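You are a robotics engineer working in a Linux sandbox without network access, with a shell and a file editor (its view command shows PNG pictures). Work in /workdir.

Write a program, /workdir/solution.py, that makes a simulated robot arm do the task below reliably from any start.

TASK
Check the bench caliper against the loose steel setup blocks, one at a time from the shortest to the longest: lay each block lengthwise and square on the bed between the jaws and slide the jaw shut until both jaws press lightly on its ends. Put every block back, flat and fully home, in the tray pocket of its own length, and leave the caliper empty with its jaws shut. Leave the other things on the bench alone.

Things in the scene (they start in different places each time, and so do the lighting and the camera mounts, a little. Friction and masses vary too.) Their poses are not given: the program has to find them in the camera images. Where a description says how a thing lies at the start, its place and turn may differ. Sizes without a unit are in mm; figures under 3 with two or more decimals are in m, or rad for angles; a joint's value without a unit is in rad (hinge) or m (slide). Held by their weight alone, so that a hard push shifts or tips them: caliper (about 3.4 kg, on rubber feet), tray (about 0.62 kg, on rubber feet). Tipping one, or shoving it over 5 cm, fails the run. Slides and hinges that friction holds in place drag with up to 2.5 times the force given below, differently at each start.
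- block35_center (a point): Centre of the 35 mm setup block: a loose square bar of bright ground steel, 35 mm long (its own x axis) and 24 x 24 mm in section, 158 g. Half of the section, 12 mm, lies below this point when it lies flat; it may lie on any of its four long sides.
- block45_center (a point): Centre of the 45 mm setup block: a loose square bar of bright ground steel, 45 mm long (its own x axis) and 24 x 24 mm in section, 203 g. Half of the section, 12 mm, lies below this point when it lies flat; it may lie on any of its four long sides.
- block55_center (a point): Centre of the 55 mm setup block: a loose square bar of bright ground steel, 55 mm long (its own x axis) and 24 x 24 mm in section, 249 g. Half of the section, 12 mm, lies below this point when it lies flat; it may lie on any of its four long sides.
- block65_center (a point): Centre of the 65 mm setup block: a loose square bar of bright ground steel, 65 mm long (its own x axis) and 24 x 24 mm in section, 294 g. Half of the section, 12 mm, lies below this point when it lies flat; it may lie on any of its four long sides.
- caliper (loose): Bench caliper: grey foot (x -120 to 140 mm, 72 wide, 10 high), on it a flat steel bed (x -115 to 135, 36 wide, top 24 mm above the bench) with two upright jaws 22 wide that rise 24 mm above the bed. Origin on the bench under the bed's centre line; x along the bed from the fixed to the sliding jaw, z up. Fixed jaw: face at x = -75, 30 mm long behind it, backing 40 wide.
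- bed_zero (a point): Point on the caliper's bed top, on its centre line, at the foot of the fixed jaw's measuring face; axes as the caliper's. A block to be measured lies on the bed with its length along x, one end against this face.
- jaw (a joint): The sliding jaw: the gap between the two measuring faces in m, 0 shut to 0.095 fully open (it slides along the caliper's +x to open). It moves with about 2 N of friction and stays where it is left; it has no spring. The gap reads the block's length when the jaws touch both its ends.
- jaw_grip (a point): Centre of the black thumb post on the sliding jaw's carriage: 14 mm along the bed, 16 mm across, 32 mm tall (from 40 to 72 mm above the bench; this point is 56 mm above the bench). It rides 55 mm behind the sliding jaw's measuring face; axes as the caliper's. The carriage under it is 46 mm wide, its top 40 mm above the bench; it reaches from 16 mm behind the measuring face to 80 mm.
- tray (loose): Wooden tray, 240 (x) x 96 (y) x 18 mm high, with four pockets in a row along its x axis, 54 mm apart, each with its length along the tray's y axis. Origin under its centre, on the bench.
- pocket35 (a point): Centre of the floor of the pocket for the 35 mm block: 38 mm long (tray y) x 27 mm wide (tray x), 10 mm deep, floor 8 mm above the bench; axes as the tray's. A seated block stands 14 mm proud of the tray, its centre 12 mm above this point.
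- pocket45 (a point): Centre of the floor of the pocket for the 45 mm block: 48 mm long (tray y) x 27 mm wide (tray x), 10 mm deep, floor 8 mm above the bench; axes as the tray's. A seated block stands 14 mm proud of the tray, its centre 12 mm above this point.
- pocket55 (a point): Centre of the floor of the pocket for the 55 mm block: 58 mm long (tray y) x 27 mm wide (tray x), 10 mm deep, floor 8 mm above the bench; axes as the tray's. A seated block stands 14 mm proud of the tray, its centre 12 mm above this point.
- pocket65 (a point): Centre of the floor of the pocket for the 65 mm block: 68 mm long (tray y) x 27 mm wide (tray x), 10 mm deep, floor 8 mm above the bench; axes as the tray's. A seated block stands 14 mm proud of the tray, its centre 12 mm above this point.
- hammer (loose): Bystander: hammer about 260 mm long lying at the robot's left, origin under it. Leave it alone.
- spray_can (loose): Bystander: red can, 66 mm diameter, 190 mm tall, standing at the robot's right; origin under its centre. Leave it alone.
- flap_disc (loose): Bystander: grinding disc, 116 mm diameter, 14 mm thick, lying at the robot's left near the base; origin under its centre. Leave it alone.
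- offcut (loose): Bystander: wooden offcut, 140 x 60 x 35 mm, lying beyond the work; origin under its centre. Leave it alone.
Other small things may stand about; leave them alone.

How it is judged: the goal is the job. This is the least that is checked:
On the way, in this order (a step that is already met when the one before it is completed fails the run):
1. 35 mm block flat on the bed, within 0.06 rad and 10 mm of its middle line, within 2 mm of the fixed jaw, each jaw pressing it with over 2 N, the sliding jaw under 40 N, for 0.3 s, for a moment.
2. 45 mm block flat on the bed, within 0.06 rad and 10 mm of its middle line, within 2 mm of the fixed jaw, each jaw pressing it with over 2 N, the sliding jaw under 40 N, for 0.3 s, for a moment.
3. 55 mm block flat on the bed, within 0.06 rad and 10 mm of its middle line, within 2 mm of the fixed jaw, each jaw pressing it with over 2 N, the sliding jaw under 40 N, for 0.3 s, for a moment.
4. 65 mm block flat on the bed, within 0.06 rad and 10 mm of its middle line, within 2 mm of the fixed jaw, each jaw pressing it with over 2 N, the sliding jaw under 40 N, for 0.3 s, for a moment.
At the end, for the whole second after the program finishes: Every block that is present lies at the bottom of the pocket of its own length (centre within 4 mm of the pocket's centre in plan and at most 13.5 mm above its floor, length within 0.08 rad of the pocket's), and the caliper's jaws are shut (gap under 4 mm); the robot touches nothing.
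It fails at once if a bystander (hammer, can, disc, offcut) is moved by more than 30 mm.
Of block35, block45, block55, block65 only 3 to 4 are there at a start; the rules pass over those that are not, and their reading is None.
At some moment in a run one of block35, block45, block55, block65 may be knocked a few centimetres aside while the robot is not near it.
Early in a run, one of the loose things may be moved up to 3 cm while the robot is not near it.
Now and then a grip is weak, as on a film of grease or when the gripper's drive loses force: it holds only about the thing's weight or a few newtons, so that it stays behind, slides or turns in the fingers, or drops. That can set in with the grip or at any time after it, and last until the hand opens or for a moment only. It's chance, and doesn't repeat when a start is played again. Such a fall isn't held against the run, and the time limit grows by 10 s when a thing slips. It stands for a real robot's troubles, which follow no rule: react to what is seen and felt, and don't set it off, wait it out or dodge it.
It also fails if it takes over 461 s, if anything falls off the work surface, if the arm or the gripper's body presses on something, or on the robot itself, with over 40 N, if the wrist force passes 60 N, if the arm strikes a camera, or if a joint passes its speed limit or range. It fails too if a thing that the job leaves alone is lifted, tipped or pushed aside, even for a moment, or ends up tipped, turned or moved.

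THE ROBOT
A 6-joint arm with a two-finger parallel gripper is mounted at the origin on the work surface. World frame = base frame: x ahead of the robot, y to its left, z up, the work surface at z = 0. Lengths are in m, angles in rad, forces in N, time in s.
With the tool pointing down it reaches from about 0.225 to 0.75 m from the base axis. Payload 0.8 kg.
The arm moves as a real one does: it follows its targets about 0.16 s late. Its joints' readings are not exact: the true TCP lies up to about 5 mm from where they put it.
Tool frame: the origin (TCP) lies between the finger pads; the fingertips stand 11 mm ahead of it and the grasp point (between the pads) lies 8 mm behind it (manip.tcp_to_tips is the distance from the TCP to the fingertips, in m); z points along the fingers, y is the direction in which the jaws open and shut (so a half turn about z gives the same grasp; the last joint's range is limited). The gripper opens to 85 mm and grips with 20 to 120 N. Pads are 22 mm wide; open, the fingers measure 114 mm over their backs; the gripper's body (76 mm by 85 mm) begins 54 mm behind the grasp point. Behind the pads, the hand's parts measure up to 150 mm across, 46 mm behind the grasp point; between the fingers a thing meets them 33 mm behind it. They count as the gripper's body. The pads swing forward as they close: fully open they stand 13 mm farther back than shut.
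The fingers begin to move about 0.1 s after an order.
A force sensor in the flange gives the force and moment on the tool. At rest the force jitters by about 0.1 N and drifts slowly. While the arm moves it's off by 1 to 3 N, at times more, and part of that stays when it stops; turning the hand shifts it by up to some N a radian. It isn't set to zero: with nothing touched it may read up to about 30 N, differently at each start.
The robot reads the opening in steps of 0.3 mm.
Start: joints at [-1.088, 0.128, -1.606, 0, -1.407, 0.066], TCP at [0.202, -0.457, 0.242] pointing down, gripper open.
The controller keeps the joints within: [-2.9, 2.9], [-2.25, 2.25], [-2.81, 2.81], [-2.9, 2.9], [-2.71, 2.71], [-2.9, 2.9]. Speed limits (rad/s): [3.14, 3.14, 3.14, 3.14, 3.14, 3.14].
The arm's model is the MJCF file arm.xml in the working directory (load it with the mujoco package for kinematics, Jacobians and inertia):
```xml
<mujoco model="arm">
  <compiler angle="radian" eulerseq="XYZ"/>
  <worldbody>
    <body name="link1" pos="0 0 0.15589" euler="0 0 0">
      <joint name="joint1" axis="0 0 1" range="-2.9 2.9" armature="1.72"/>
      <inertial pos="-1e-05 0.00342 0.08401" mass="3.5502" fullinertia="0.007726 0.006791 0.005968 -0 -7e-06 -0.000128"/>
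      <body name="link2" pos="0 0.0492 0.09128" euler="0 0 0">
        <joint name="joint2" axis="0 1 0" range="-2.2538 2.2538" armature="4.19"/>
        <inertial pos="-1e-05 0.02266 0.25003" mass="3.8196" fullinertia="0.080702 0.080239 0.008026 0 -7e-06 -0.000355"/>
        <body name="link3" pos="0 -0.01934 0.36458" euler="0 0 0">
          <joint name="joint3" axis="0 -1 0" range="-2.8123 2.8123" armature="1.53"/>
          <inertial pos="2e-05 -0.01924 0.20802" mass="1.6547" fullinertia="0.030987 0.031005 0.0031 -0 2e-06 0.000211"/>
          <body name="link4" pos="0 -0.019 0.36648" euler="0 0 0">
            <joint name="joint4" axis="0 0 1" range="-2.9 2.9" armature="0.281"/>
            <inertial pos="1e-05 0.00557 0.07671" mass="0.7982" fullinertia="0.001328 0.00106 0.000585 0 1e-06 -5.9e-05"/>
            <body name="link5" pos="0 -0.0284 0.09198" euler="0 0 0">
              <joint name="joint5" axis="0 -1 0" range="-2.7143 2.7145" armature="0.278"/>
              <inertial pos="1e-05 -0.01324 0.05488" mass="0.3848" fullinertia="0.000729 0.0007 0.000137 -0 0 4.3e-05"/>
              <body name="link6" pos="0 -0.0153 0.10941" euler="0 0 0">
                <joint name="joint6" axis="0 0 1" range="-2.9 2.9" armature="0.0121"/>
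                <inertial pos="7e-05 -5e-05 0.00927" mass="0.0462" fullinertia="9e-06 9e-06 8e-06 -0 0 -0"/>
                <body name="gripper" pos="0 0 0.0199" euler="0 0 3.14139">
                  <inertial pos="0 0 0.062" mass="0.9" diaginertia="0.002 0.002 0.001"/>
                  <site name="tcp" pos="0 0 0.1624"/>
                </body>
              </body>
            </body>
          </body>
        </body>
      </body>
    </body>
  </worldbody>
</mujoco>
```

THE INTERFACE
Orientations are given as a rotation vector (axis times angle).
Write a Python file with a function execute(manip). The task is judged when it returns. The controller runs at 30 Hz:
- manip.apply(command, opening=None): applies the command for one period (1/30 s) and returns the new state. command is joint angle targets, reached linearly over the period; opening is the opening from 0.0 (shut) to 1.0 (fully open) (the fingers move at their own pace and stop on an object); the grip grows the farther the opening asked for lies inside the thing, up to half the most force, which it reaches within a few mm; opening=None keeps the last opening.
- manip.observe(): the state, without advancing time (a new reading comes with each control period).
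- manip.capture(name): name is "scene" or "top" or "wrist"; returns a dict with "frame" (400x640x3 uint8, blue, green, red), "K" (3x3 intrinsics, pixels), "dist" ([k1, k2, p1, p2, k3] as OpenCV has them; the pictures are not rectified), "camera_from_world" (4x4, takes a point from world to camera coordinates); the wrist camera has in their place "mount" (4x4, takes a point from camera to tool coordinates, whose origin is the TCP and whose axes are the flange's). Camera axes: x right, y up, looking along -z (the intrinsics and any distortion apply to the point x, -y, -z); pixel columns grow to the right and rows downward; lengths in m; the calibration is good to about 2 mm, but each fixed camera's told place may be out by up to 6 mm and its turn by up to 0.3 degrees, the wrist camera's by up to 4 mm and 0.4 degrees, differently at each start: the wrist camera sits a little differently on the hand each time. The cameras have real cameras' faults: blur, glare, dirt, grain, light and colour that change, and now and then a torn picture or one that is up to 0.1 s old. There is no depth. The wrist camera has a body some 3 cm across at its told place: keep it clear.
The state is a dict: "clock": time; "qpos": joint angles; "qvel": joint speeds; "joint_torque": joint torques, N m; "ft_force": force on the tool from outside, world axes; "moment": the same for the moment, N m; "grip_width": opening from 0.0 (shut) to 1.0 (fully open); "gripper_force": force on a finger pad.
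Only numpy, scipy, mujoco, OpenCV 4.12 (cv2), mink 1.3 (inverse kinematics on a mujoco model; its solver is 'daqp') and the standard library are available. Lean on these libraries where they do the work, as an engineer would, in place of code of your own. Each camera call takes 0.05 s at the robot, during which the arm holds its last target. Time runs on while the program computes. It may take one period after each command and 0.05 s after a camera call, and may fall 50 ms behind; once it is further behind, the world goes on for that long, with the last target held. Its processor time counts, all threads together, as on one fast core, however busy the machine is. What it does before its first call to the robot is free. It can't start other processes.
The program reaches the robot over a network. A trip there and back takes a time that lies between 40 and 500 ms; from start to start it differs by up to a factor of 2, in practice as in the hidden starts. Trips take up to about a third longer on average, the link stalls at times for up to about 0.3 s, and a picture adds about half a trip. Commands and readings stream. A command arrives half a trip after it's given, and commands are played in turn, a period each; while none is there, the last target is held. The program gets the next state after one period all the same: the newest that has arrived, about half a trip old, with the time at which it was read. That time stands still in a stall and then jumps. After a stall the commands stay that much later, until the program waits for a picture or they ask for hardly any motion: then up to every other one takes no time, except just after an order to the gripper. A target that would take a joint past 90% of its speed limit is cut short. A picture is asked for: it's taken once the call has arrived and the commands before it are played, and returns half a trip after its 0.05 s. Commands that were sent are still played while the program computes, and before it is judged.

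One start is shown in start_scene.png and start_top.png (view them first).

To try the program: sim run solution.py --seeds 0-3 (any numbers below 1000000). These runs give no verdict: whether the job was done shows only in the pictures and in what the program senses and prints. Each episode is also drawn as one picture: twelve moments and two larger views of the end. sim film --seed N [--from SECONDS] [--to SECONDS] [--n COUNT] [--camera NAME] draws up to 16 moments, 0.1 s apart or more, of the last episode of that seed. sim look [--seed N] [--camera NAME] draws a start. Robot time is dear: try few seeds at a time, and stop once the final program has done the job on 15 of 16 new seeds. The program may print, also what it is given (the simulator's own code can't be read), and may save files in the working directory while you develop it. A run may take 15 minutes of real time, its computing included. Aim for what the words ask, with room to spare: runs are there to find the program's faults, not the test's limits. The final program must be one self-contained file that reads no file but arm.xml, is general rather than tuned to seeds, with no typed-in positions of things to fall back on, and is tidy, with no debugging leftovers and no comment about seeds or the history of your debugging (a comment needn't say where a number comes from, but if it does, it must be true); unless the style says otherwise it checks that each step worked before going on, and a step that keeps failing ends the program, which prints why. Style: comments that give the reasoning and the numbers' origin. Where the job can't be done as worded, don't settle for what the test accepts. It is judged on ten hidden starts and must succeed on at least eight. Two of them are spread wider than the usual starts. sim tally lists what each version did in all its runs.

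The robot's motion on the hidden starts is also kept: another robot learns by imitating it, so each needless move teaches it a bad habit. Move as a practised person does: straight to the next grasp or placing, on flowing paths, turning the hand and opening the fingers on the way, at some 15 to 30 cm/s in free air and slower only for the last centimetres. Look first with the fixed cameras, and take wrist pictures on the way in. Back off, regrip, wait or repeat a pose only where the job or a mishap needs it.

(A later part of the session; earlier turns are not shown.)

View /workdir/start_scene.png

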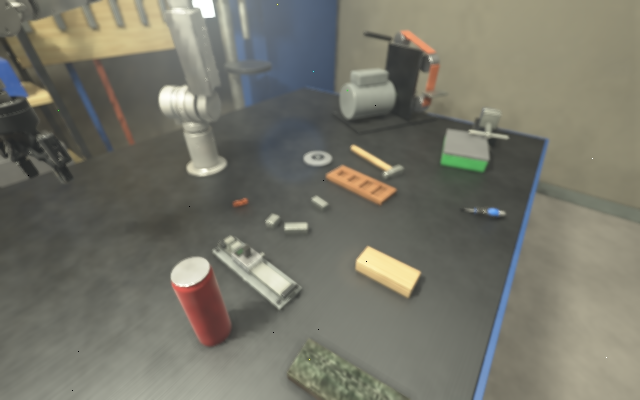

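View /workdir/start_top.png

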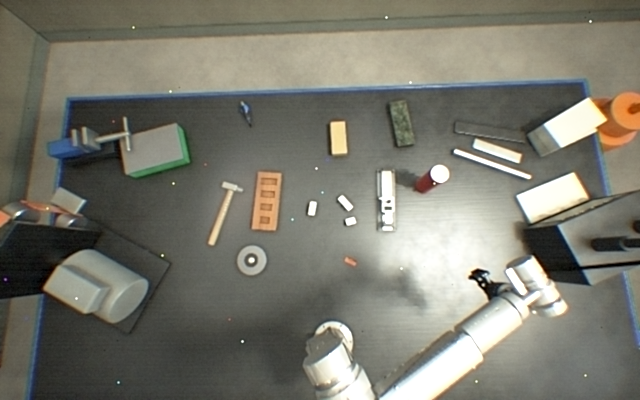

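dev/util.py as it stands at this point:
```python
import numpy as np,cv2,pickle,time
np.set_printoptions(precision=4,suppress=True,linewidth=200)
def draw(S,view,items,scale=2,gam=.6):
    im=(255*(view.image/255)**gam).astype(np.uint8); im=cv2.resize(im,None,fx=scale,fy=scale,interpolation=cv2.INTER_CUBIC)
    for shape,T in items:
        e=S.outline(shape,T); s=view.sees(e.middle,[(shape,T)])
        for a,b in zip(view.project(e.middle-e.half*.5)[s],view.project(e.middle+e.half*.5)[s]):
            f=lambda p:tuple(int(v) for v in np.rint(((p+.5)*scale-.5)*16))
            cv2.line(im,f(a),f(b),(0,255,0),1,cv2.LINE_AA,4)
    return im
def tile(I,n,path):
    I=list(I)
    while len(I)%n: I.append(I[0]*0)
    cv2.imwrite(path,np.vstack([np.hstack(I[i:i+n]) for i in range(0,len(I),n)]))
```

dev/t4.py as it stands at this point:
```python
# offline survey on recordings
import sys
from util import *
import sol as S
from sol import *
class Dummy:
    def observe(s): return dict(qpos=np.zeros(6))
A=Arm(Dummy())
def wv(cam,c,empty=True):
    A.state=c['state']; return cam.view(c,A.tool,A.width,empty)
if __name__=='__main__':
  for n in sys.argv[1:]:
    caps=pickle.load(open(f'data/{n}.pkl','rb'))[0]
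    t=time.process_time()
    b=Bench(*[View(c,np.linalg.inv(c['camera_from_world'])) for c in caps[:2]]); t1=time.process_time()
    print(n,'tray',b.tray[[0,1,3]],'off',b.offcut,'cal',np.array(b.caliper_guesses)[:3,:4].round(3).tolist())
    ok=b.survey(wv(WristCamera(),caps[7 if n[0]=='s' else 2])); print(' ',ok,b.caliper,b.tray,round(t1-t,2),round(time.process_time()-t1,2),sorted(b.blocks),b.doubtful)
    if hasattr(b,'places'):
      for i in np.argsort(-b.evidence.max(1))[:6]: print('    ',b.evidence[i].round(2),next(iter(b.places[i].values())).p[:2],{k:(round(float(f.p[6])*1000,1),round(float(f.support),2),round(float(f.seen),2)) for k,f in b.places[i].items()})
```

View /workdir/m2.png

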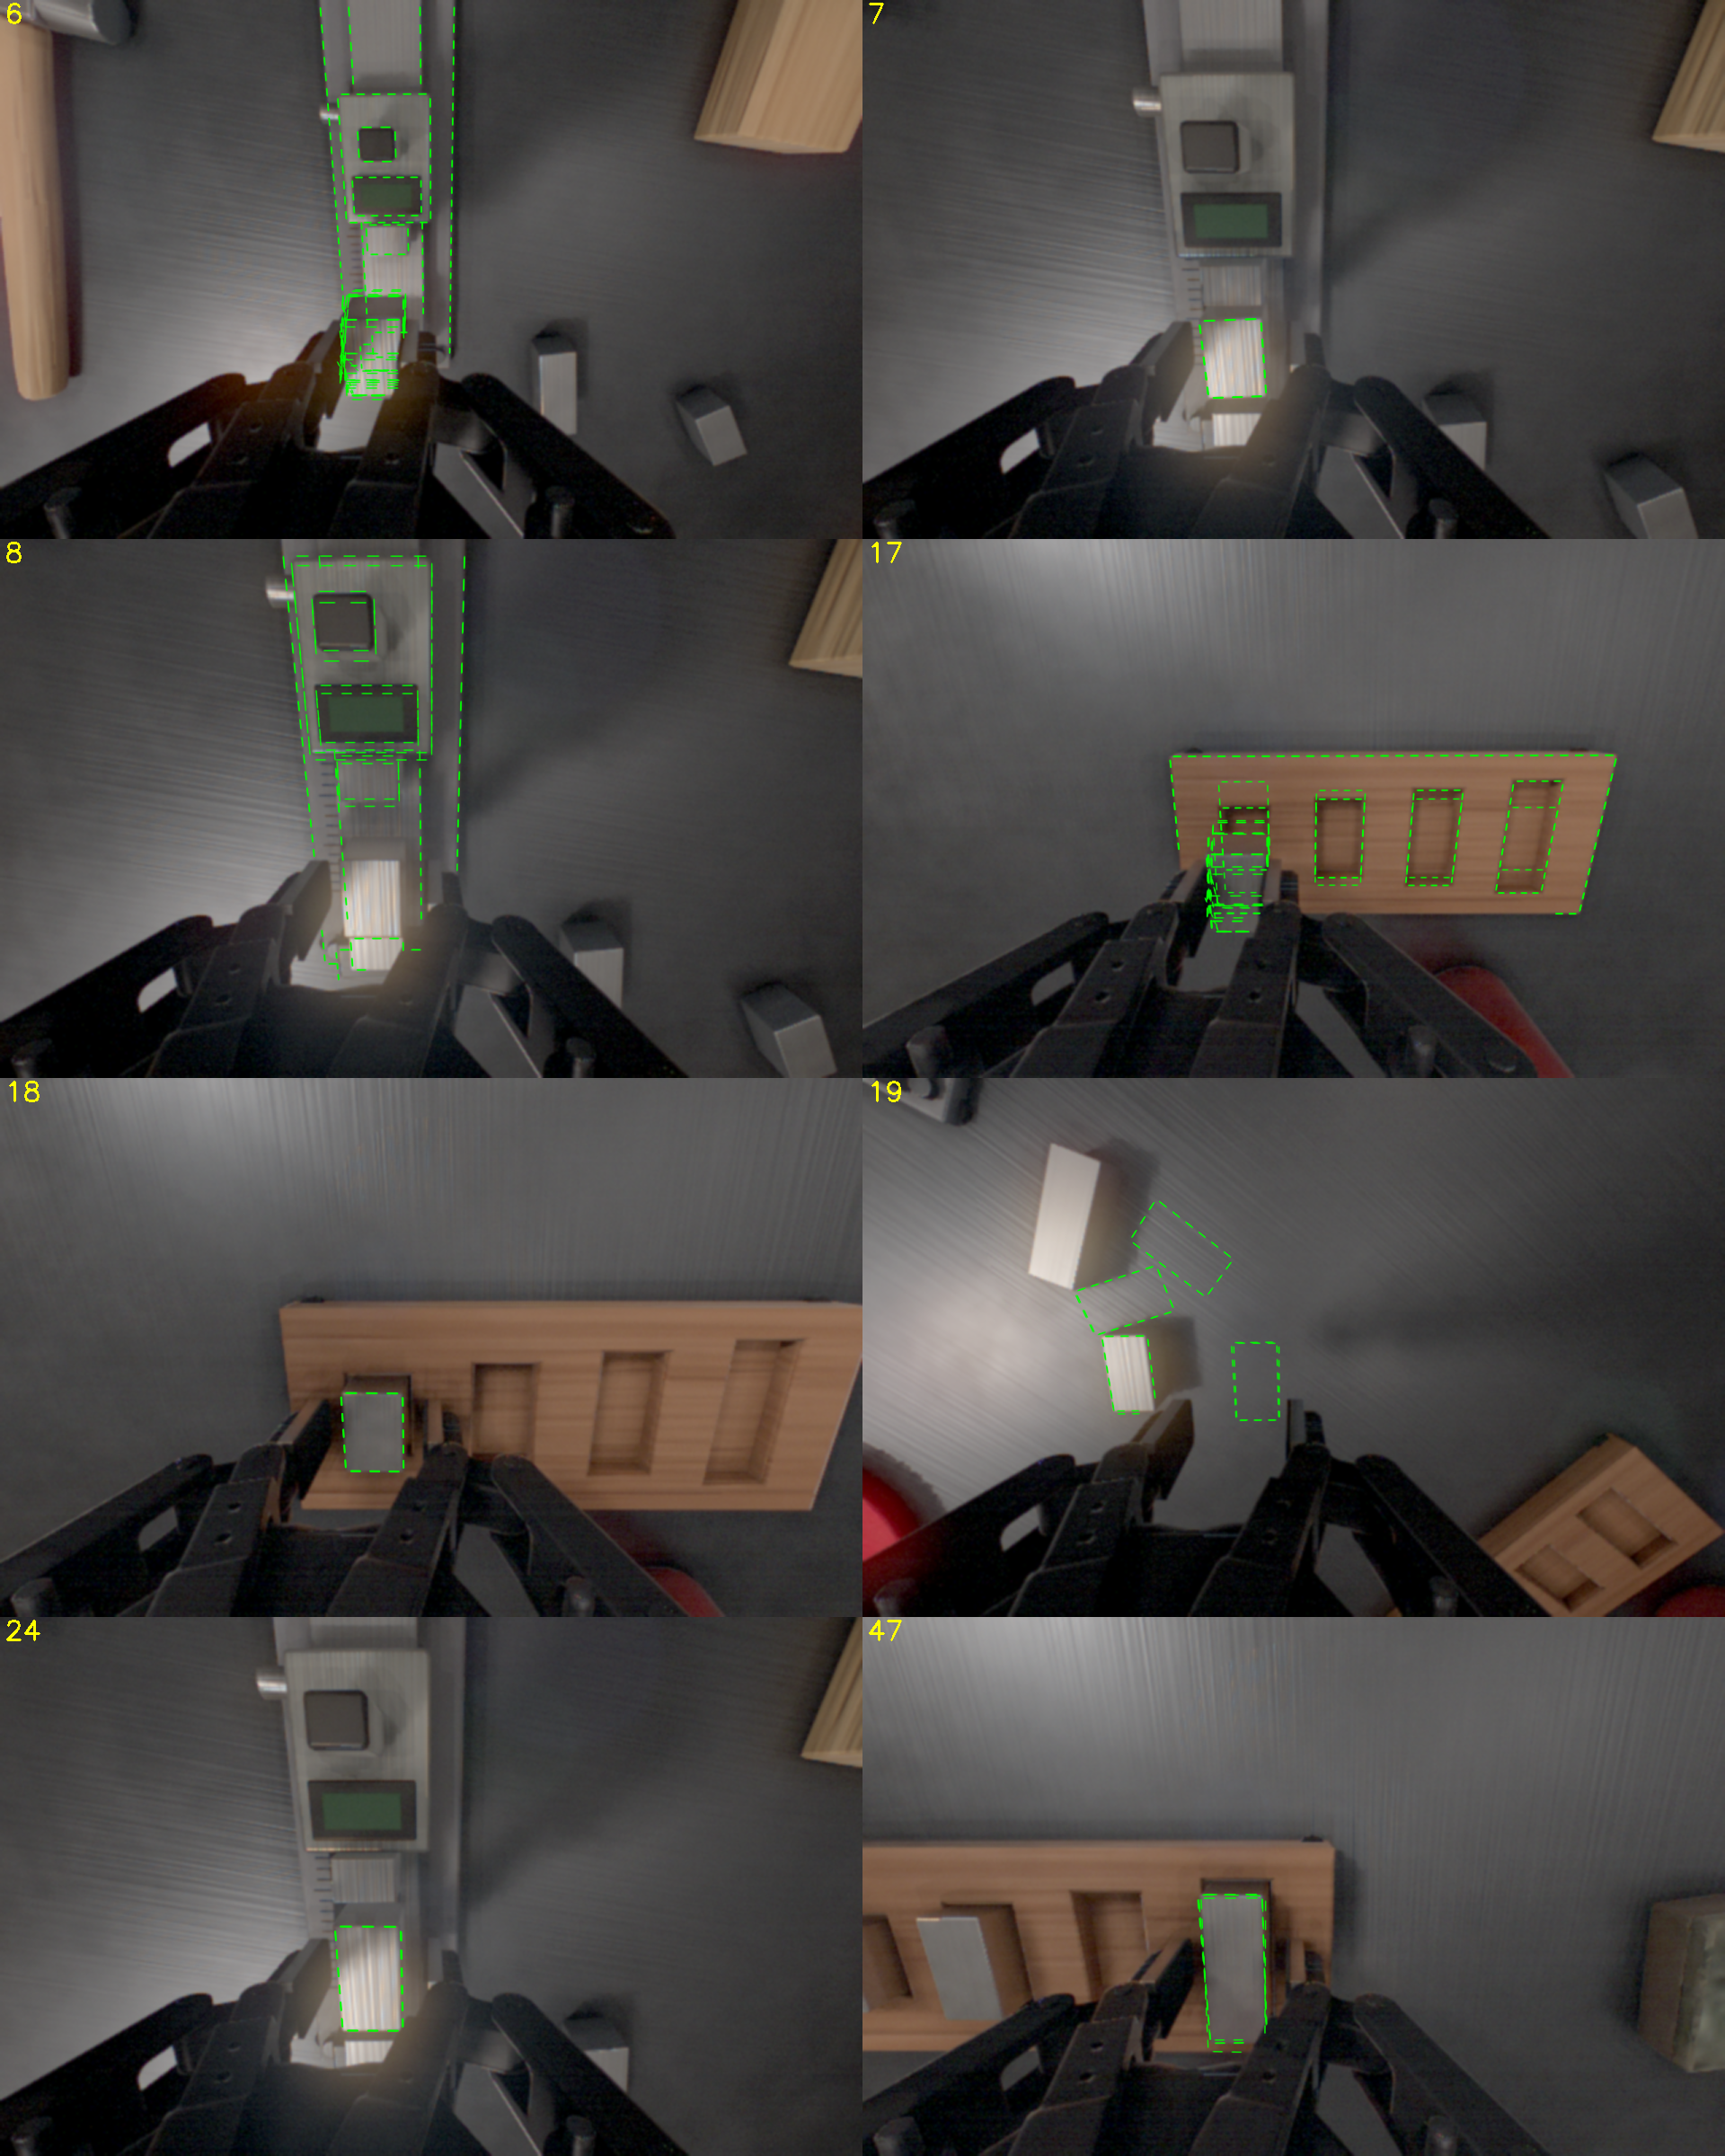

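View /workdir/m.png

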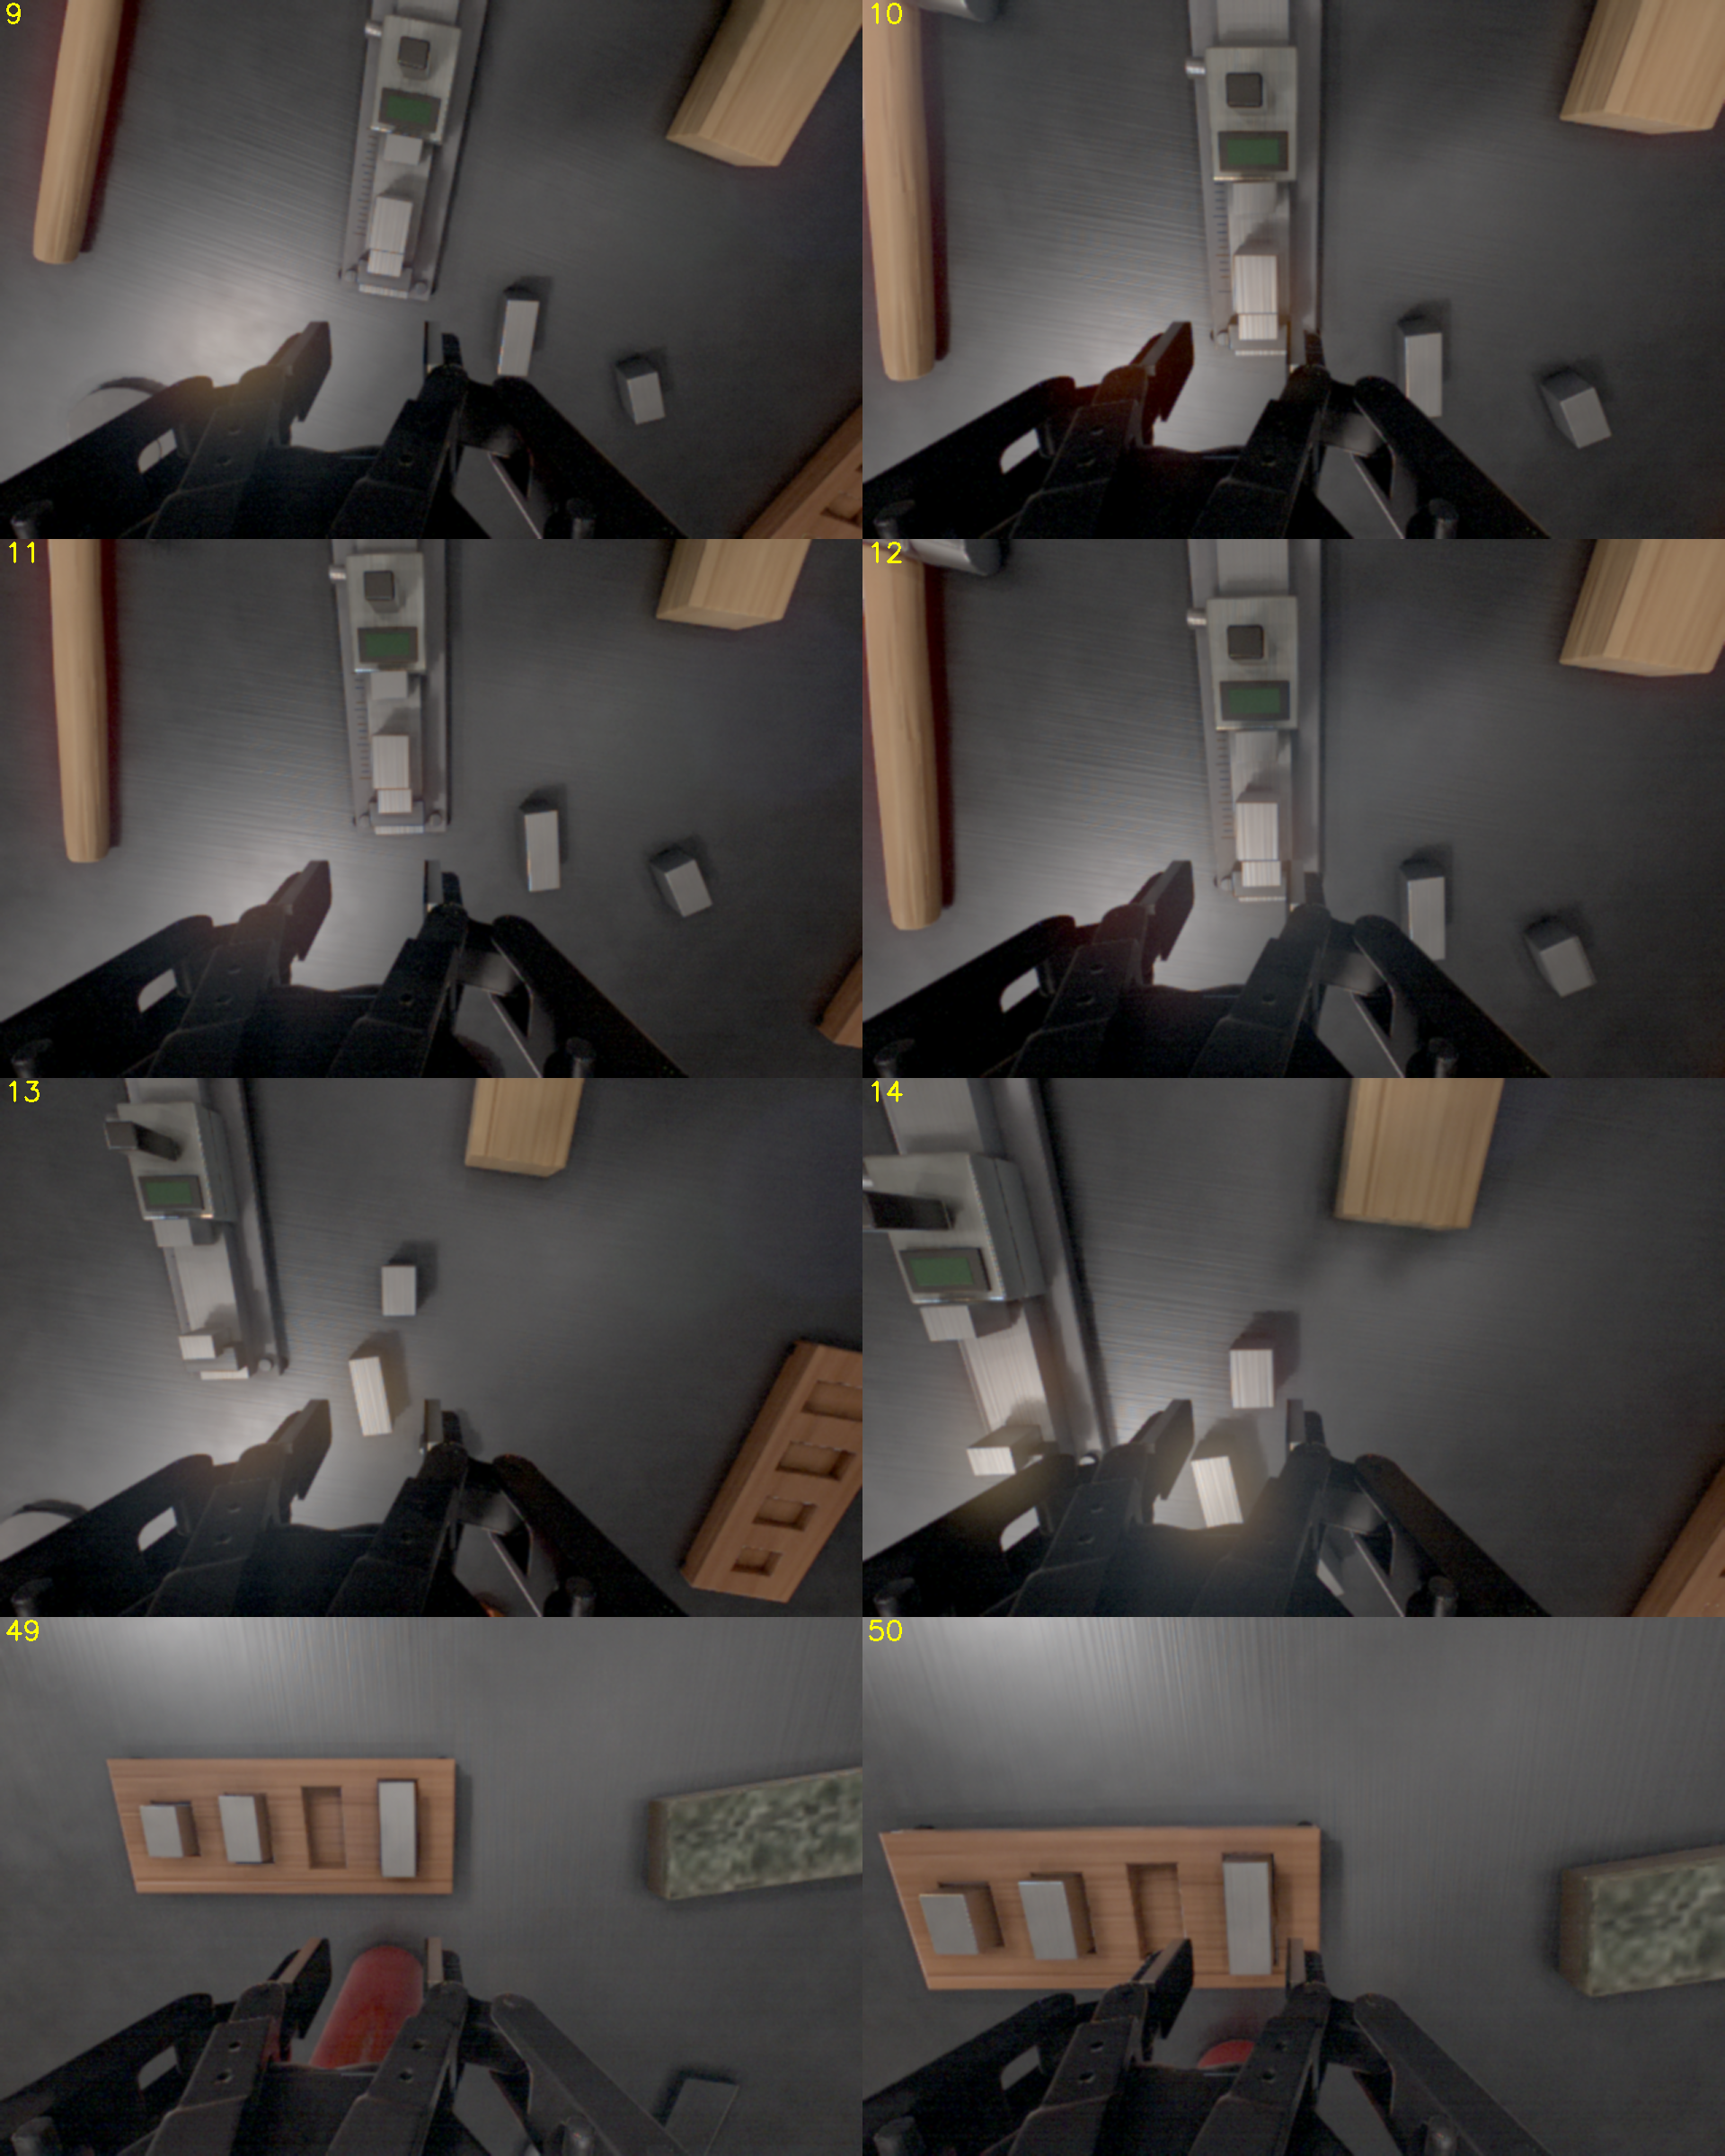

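```bash
cd /workdir; cat > dev/notes.py <<'E'
import sys
from util import *
caps,log,notes=pickle.load(open(f'data/r{sys.argv[1]}.pkl','rb'))
for i in map(int,sys.argv[2].split(',')):
    k=0
    for n in notes:
        if n['cap']==i and (n['fit'][1]>.45 or k==0) and k<10: k+=1; print(i,n['name'][:6],n['fit'][0],f"sup {n['fit'][1]:.2f} seen {n['fit'][2]:.2f}",n['fit'][3][:3])
E
python dev/notes.py 1 6,8,17,19,46,47
cat > dev/ba.py <<'E'
import sys
from t4 import *
from scipy.optimize import least_squares
def fk(q): A.state=dict(qpos=q); return A.tool
def run(seed,maxcap,free):
    caps,log,notes=pickle.load(open(f'data/r{seed}.pkl','rb'))
    best={}
    for n in notes:
        if n['name'] in('caliper_model','tray_model') and caps[n['cap']]['name']=='wrist' and n['eye'][2]<.55 and n['cap']<=maxcap and n['fit'][1]>.55:
            k=(n['cap'],n['name'])
            if k not in best or n['fit'][1]>best[k]['fit'][1]: best[k]=n
    obs=[]
    for (i,name),n in best.items():
        v=View(caps[i],np.eye(4)); v.P,v.eye,v.blockers=n['P'],n['eye'],n['blockers']
        sh,T=n['item']; e=outline(sh,T); seen=v.sees(e.middle,[(sh,T)]); wood=name[0]=='t'
        if wood: seen&=~((((v.eye-e.middle)*e.outward).sum(1)>0)&(e.shade>0))
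        f,nr,w,bl=v.find_edges(Edges(*(x[seen] for x in e)),3,wood)
        obs.append((i,wood,sh,seen,f,nr,w,n['fit'][0]))
    c0=[o[7] for o in obs if not o[1]][0]; t0=[o[7] for o in obs if o[1]][0]
    sig=np.r_[free,[.003]*3,[.006]*3,[.004]*6,[.01]*6,[.005]*len(obs)]
    def res(u,parts=False):
        p=u*sig; R=[]
        for k,(i,wood,sh,seen,f,nr,w,fp) in enumerate(obs):
            c=caps[i]; C=fk(c['state']['qpos']+p[11:17])@pose(*p[5:8])@c['mount']@pose(0,0,0,*p[8:11])
            if wood: it=tray_model([t0[0]+p[17],t0[1]+p[18],0,t0[3]+p[19],0,0])
            else: it=caliper_model([c0[0]+p[20],c0[1]+p[21],0,c0[3]+p[22],0,0,fp[6]+p[23+k]])
            X=transform(np.linalg.inv(C),outline(*it,sh).middle[seen])*[1,-1,-1]; x=X[:,:2]/X[:,2:]
            x=x*(1+p[1]*(x**2).sum(1,keepdims=True)); K=c['K']; px=x*K[0,0]*(1+p[0])*[1,1+p[4]]+K[:2,2]+p[2:4]
            R.append(((f-px)*nr).sum(1)*np.sqrt(w)/.5)
        if parts: return R
        return np.concatenate([r/np.sqrt(1+r*r/2) for r in R]+[u])
    r=least_squares(res,np.zeros(len(sig)),max_nfev=40); p=r.x*sig
    print(seed,'cost',round(r.cost,1),'f,k1,cx,cy,asp',p[:5],'mount',p[5:11],'dq',p[11:17])
    print('   gaps',[(o[0],round(float(o[7][6]*1000),1),round(float((o[7][6]+p[23+k])*1000),1)) for k,o in enumerate(obs) if not o[1]])
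for s in sys.argv[1:]:
  for free in ([1e-6]*5,[.03,1e-6,1e-6,1e-6,1e-6],[.03,.05,1e-6,1e-6,1e-6],[.03,.05,5,5,.01]): run(s,46,free)
E
time python dev/ba.py 1
```

```text
6 held_m [-0.0007 -0.0008 -0.0068  0.001  -0.0023  0.    ] sup 0.74 seen 0.69 [0.0004 0.0002 0.0008]
6 held_m [-0.0008 -0.0002 -0.0092 -0.0002 -0.0545  0.    ] sup 0.88 seen 0.69 [0.0009 0.0003 0.0012]
6 held_m [-0.0007 -0.0002 -0.0086 -0.0002 -0.1825  0.    ] sup 0.65 seen 0.69 [0.001  0.0003 0.0014]
6 held_m [-0.0033 -0.0002 -0.0066  0.0003 -0.5968  0.    ] sup 0.46 seen 0.62 [0.001  0.0004 0.0015]
6 held_m [-0.0015  0.0001 -0.0104  0.0001 -0.0467  0.    ] sup 0.87 seen 0.69 [0.0009 0.0003 0.0012]
6 held_m [-0.0012  0.0001 -0.0102 -0.0001 -0.0537  0.    ] sup 0.87 seen 0.69 [0.0009 0.0003 0.0013]
6 held_m [ 0.0034  0.0005 -0.0136  0.0005  0.1474 -0.    ] sup 0.48 seen 0.69 [0.0018 0.0003 0.0015]
6 held_m [-0.0019  0.0003 -0.0113 -0.0001 -0.0436 -0.    ] sup 0.87 seen 0.69 [0.0009 0.0003 0.0013]
6 calipe [ 0.6466  0.1921 -0.0027  0.1855 -0.0084 -0.0006  0.0463] sup 0.76 seen 0.52 [0.0003 0.0001 0.0004]
6 calipe [ 0.6466  0.1921 -0.0027  0.1855 -0.0084 -0.0006  0.0463] sup 0.76 seen 0.52 [0.0003 0.0001 0.0004]
8 calipe [ 0.6426  0.1915 -0.0026  0.1849 -0.0167  0.0004  0.0608] sup 0.61 seen 0.52 [0.0003 0.0001 0.0003]
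8 calipe [ 0.6429  0.1915 -0.0022  0.1849 -0.013  -0.0012  0.0576] sup 0.51 seen 0.52 [0.0003 0.0001 0.0003]
17 held_m [-0.0011 -0.0006 -0.0119 -0.0001 -0.0018  0.    ] sup 0.71 seen 0.69 [0.0004 0.0002 0.0007]
17 held_m [-0.0022 -0.0003 -0.0135  0.0003  0.0143  0.    ] sup 0.72 seen 0.69 [0.0009 0.0003 0.0013]
17 held_m [-0.002  -0.0003 -0.0134  0.0002  0.0058  0.    ] sup 0.72 seen 0.69 [0.0009 0.0003 0.0014]
17 held_m [-0.0031 -0.     -0.0147  0.0006  0.0337  0.    ] sup 0.72 seen 0.69 [0.0009 0.0003 0.0013]
17 held_m [-0.0028 -0.     -0.0148  0.0004  0.019   0.    ] sup 0.72 seen 0.69 [0.0009 0.0003 0.0014]
17 held_m [ 0.0008 -0.0002 -0.0271 -0.0001  0.0417  0.    ] sup 0.47 seen 0.69 [0.0016 0.0003 0.0016]
17 held_m [ 0.0036  0.0003 -0.0216  0.0009 -0.4187 -0.    ] sup 0.45 seen 0.69 [0.0014 0.0004 0.0016]
17 tray_m [ 0.5047 -0.3139  0.0011 -0.0297 -0.0087 -0.0092] sup 0.75 seen 0.77 [0.0001 0.0001 0.0002]
17 tray_m [ 0.5047 -0.3139  0.001  -0.0298 -0.0099 -0.0089] sup 0.75 seen 0.76 [0.0001 0.0001 0.0002]
17 tray_m [ 0.5048 -0.3139  0.0009  3.1122  0.0091  0.0059] sup 0.67 seen 0.74 [0.0001 0.0001 0.0002]
19 block_ [ 0.5244 -0.0656  0.0131  0.6812 -0.      0.      0.0455] sup 0.06 seen 1.00 [0.0016 0.0014 0.001 ]
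19 block_ [ 0.4857 -0.0093  0.0129  0.6784 -0.     -0.      0.0432] sup 0.70 seen 0.89 [0.0006 0.0003 0.001 ]
19 block_ [ 0.485  -0.0099  0.0129  0.6784 -0.     -0.      0.045 ] sup 0.59 seen 0.89 [0.0006 0.0003 0.001 ]
46 held_m [-0.0011 -0.     -0.0107 -0.0019  0.0028  0.    ] sup 0.73 seen 0.67 [0.0004 0.0002 0.0006]
46 held_m [-0.0015  0.0001 -0.011  -0.002   0.0157 -0.    ] sup 0.75 seen 0.67 [0.0007 0.0003 0.0011]
46 held_m [-0.0015  0.     -0.0106 -0.0021  0.0199 -0.    ] sup 0.74 seen 0.62 [0.001  0.0004 0.0014]
46 held_m [ 0.0042  0.0001 -0.0112  0.0016  0.0493 -0.    ] sup 0.50 seen 0.71 [0.0006 0.0004 0.0014]
46 held_m [-0.002   0.0004 -0.0119 -0.0011  0.0268 -0.    ] sup 0.76 seen 0.67 [0.0007 0.0003 0.0011]
46 held_m [ 0.0012  0.0005 -0.0134 -0.0004 -0.1284 -0.    ] sup 0.56 seen 0.71 [0.0008 0.0003 0.0014]
46 held_m [ 0.0038  0.0006 -0.0129  0.002   0.0485 -0.    ] sup 0.53 seen 0.71 [0.0006 0.0003 0.0013]
46 held_m [ 0.0041  0.0008 -0.0143  0.0012  0.0118 -0.    ] sup 0.54 seen 0.71 [0.0008 0.0003 0.0013]
46 held_m [ 0.0026  0.0006 -0.0181  0.0007 -0.2347 -0.    ] sup 0.48 seen 0.71 [0.0008 0.0003 0.0015]
46 held_m [ 0.0071  0.0011 -0.0154  0.0021  0.0163 -0.    ] sup 0.47 seen 0.75 [0.0007 0.0003 0.0011]
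47 block_ [ 0.5847 -0.3188  0.0183  1.5141  0.     -0.      0.07  ] sup 0.62 seen 0.88 [0.0003 0.0006 0.0009]
47 block_ [ 0.5844 -0.318   0.0167  1.5441  0.     -0.      0.065 ] sup 0.64 seen 0.92 [0.0002 0.0007 0.0008]
47 block_ [ 0.5846 -0.3166  0.0179 -1.5888  0.      0.      0.0656] sup 0.67 seen 0.88 [0.0002 0.0006 0.0009]
47 block_ [ 0.5843 -0.3168  0.0163 -1.5971  0.      0.      0.065 ] sup 0.70 seen 0.92 [0.0002 0.0003 0.0008]
1 cost 992.2 f,k1,cx,cy,asp [ 0.  0. -0.  0.  0.] mount [ 0.0036  0.0054  0.0028 -0.0025  0.013  -0.0059] dq [ 0.0012 -0.0085 -0.0059 -0.0042 -0.0069  0.0032]
   gaps [(2, 17.9, 18.0), (3, 17.6, 19.4), (4, 46.3, 48.3), (6, 46.3, 48.6), (8, 60.8, 60.1), (23, 60.8, 59.8), (29, 44.5, 45.0), (30, 56.5, 57.2), (31, 56.7, 57.2), (32, 79.2, 77.9), (36, 79.2, 76.0), (40, 64.8, 64.6), (41, 76.8, 76.5), (43, 76.8, 78.1), (45, 81.5, 78.9)]
1 cost 986.5 f,k1,cx,cy,asp [0.0033 0.     0.     0.     0.    ] mount [ 0.0028  0.0035  0.0038 -0.0016  0.0006 -0.0056] dq [ 0.0009 -0.0125 -0.0078  0.005  -0.0028  0.0011]
   gaps [(2, 17.9, 17.6), (3, 17.6, 19.6), (4, 46.3, 48.4), (6, 46.3, 48.1), (8, 60.8, 59.7), (23, 60.8, 58.3), (29, 44.5, 44.9), (30, 56.5, 57.3), (31, 56.7, 57.2), (32, 79.2, 77.4), (36, 79.2, 77.4), (40, 64.8, 64.7), (41, 76.8, 76.6), (43, 76.8, 77.8), (45, 81.5, 78.5)]
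1 cost 979.6 f,k1,cx,cy,asp [ 0.0009  0.0129 -0.      0.     -0.    ] mount [ 0.0017  0.0046  0.0033 -0.001   0.0045  0.0029] dq [ 0.0008 -0.0094 -0.0033  0.0026 -0.0114  0.0015]
   gaps [(2, 17.9, 16.7), (3, 17.6, 19.6), (4, 46.3, 48.3), (6, 46.3, 48.3), (8, 60.8, 59.8), (23, 60.8, 58.5), (29, 44.5, 44.8), (30, 56.5, 57.2), (31, 56.7, 57.1), (32, 79.2, 77.6), (36, 79.2, 75.9), (40, 64.8, 64.6), (41, 76.8, 76.4), (43, 76.8, 78.1), (45, 81.5, 79.9)]
1 cost 954.4 f,k1,cx,cy,asp [-0.      0.0133 -1.8969 -4.034   0.0055] mount [ 0.0054  0.0024 -0.     -0.0028  0.0085  0.0032] dq [ 0.0011 -0.0031 -0.0047  0.0025 -0.0024  0.0024]
   gaps [(2, 17.9, 17.9), (3, 17.6, 20.4), (4, 46.3, 49.4), (6, 46.3, 49.7), (8, 60.8, 60.6), (23, 60.8, 60.2), (29, 44.5, 46.0), (30, 56.5, 58.3), (31, 56.7, 58.2), (32, 79.2, 78.4), (36, 79.2, 77.6), (40, 64.8, 65.7), (41, 76.8, 77.7), (43, 76.8, 78.4), (45, 81.5, 79.4)]

real	1m24.341s
user	2m12.212s
sys	0m0.290s
```

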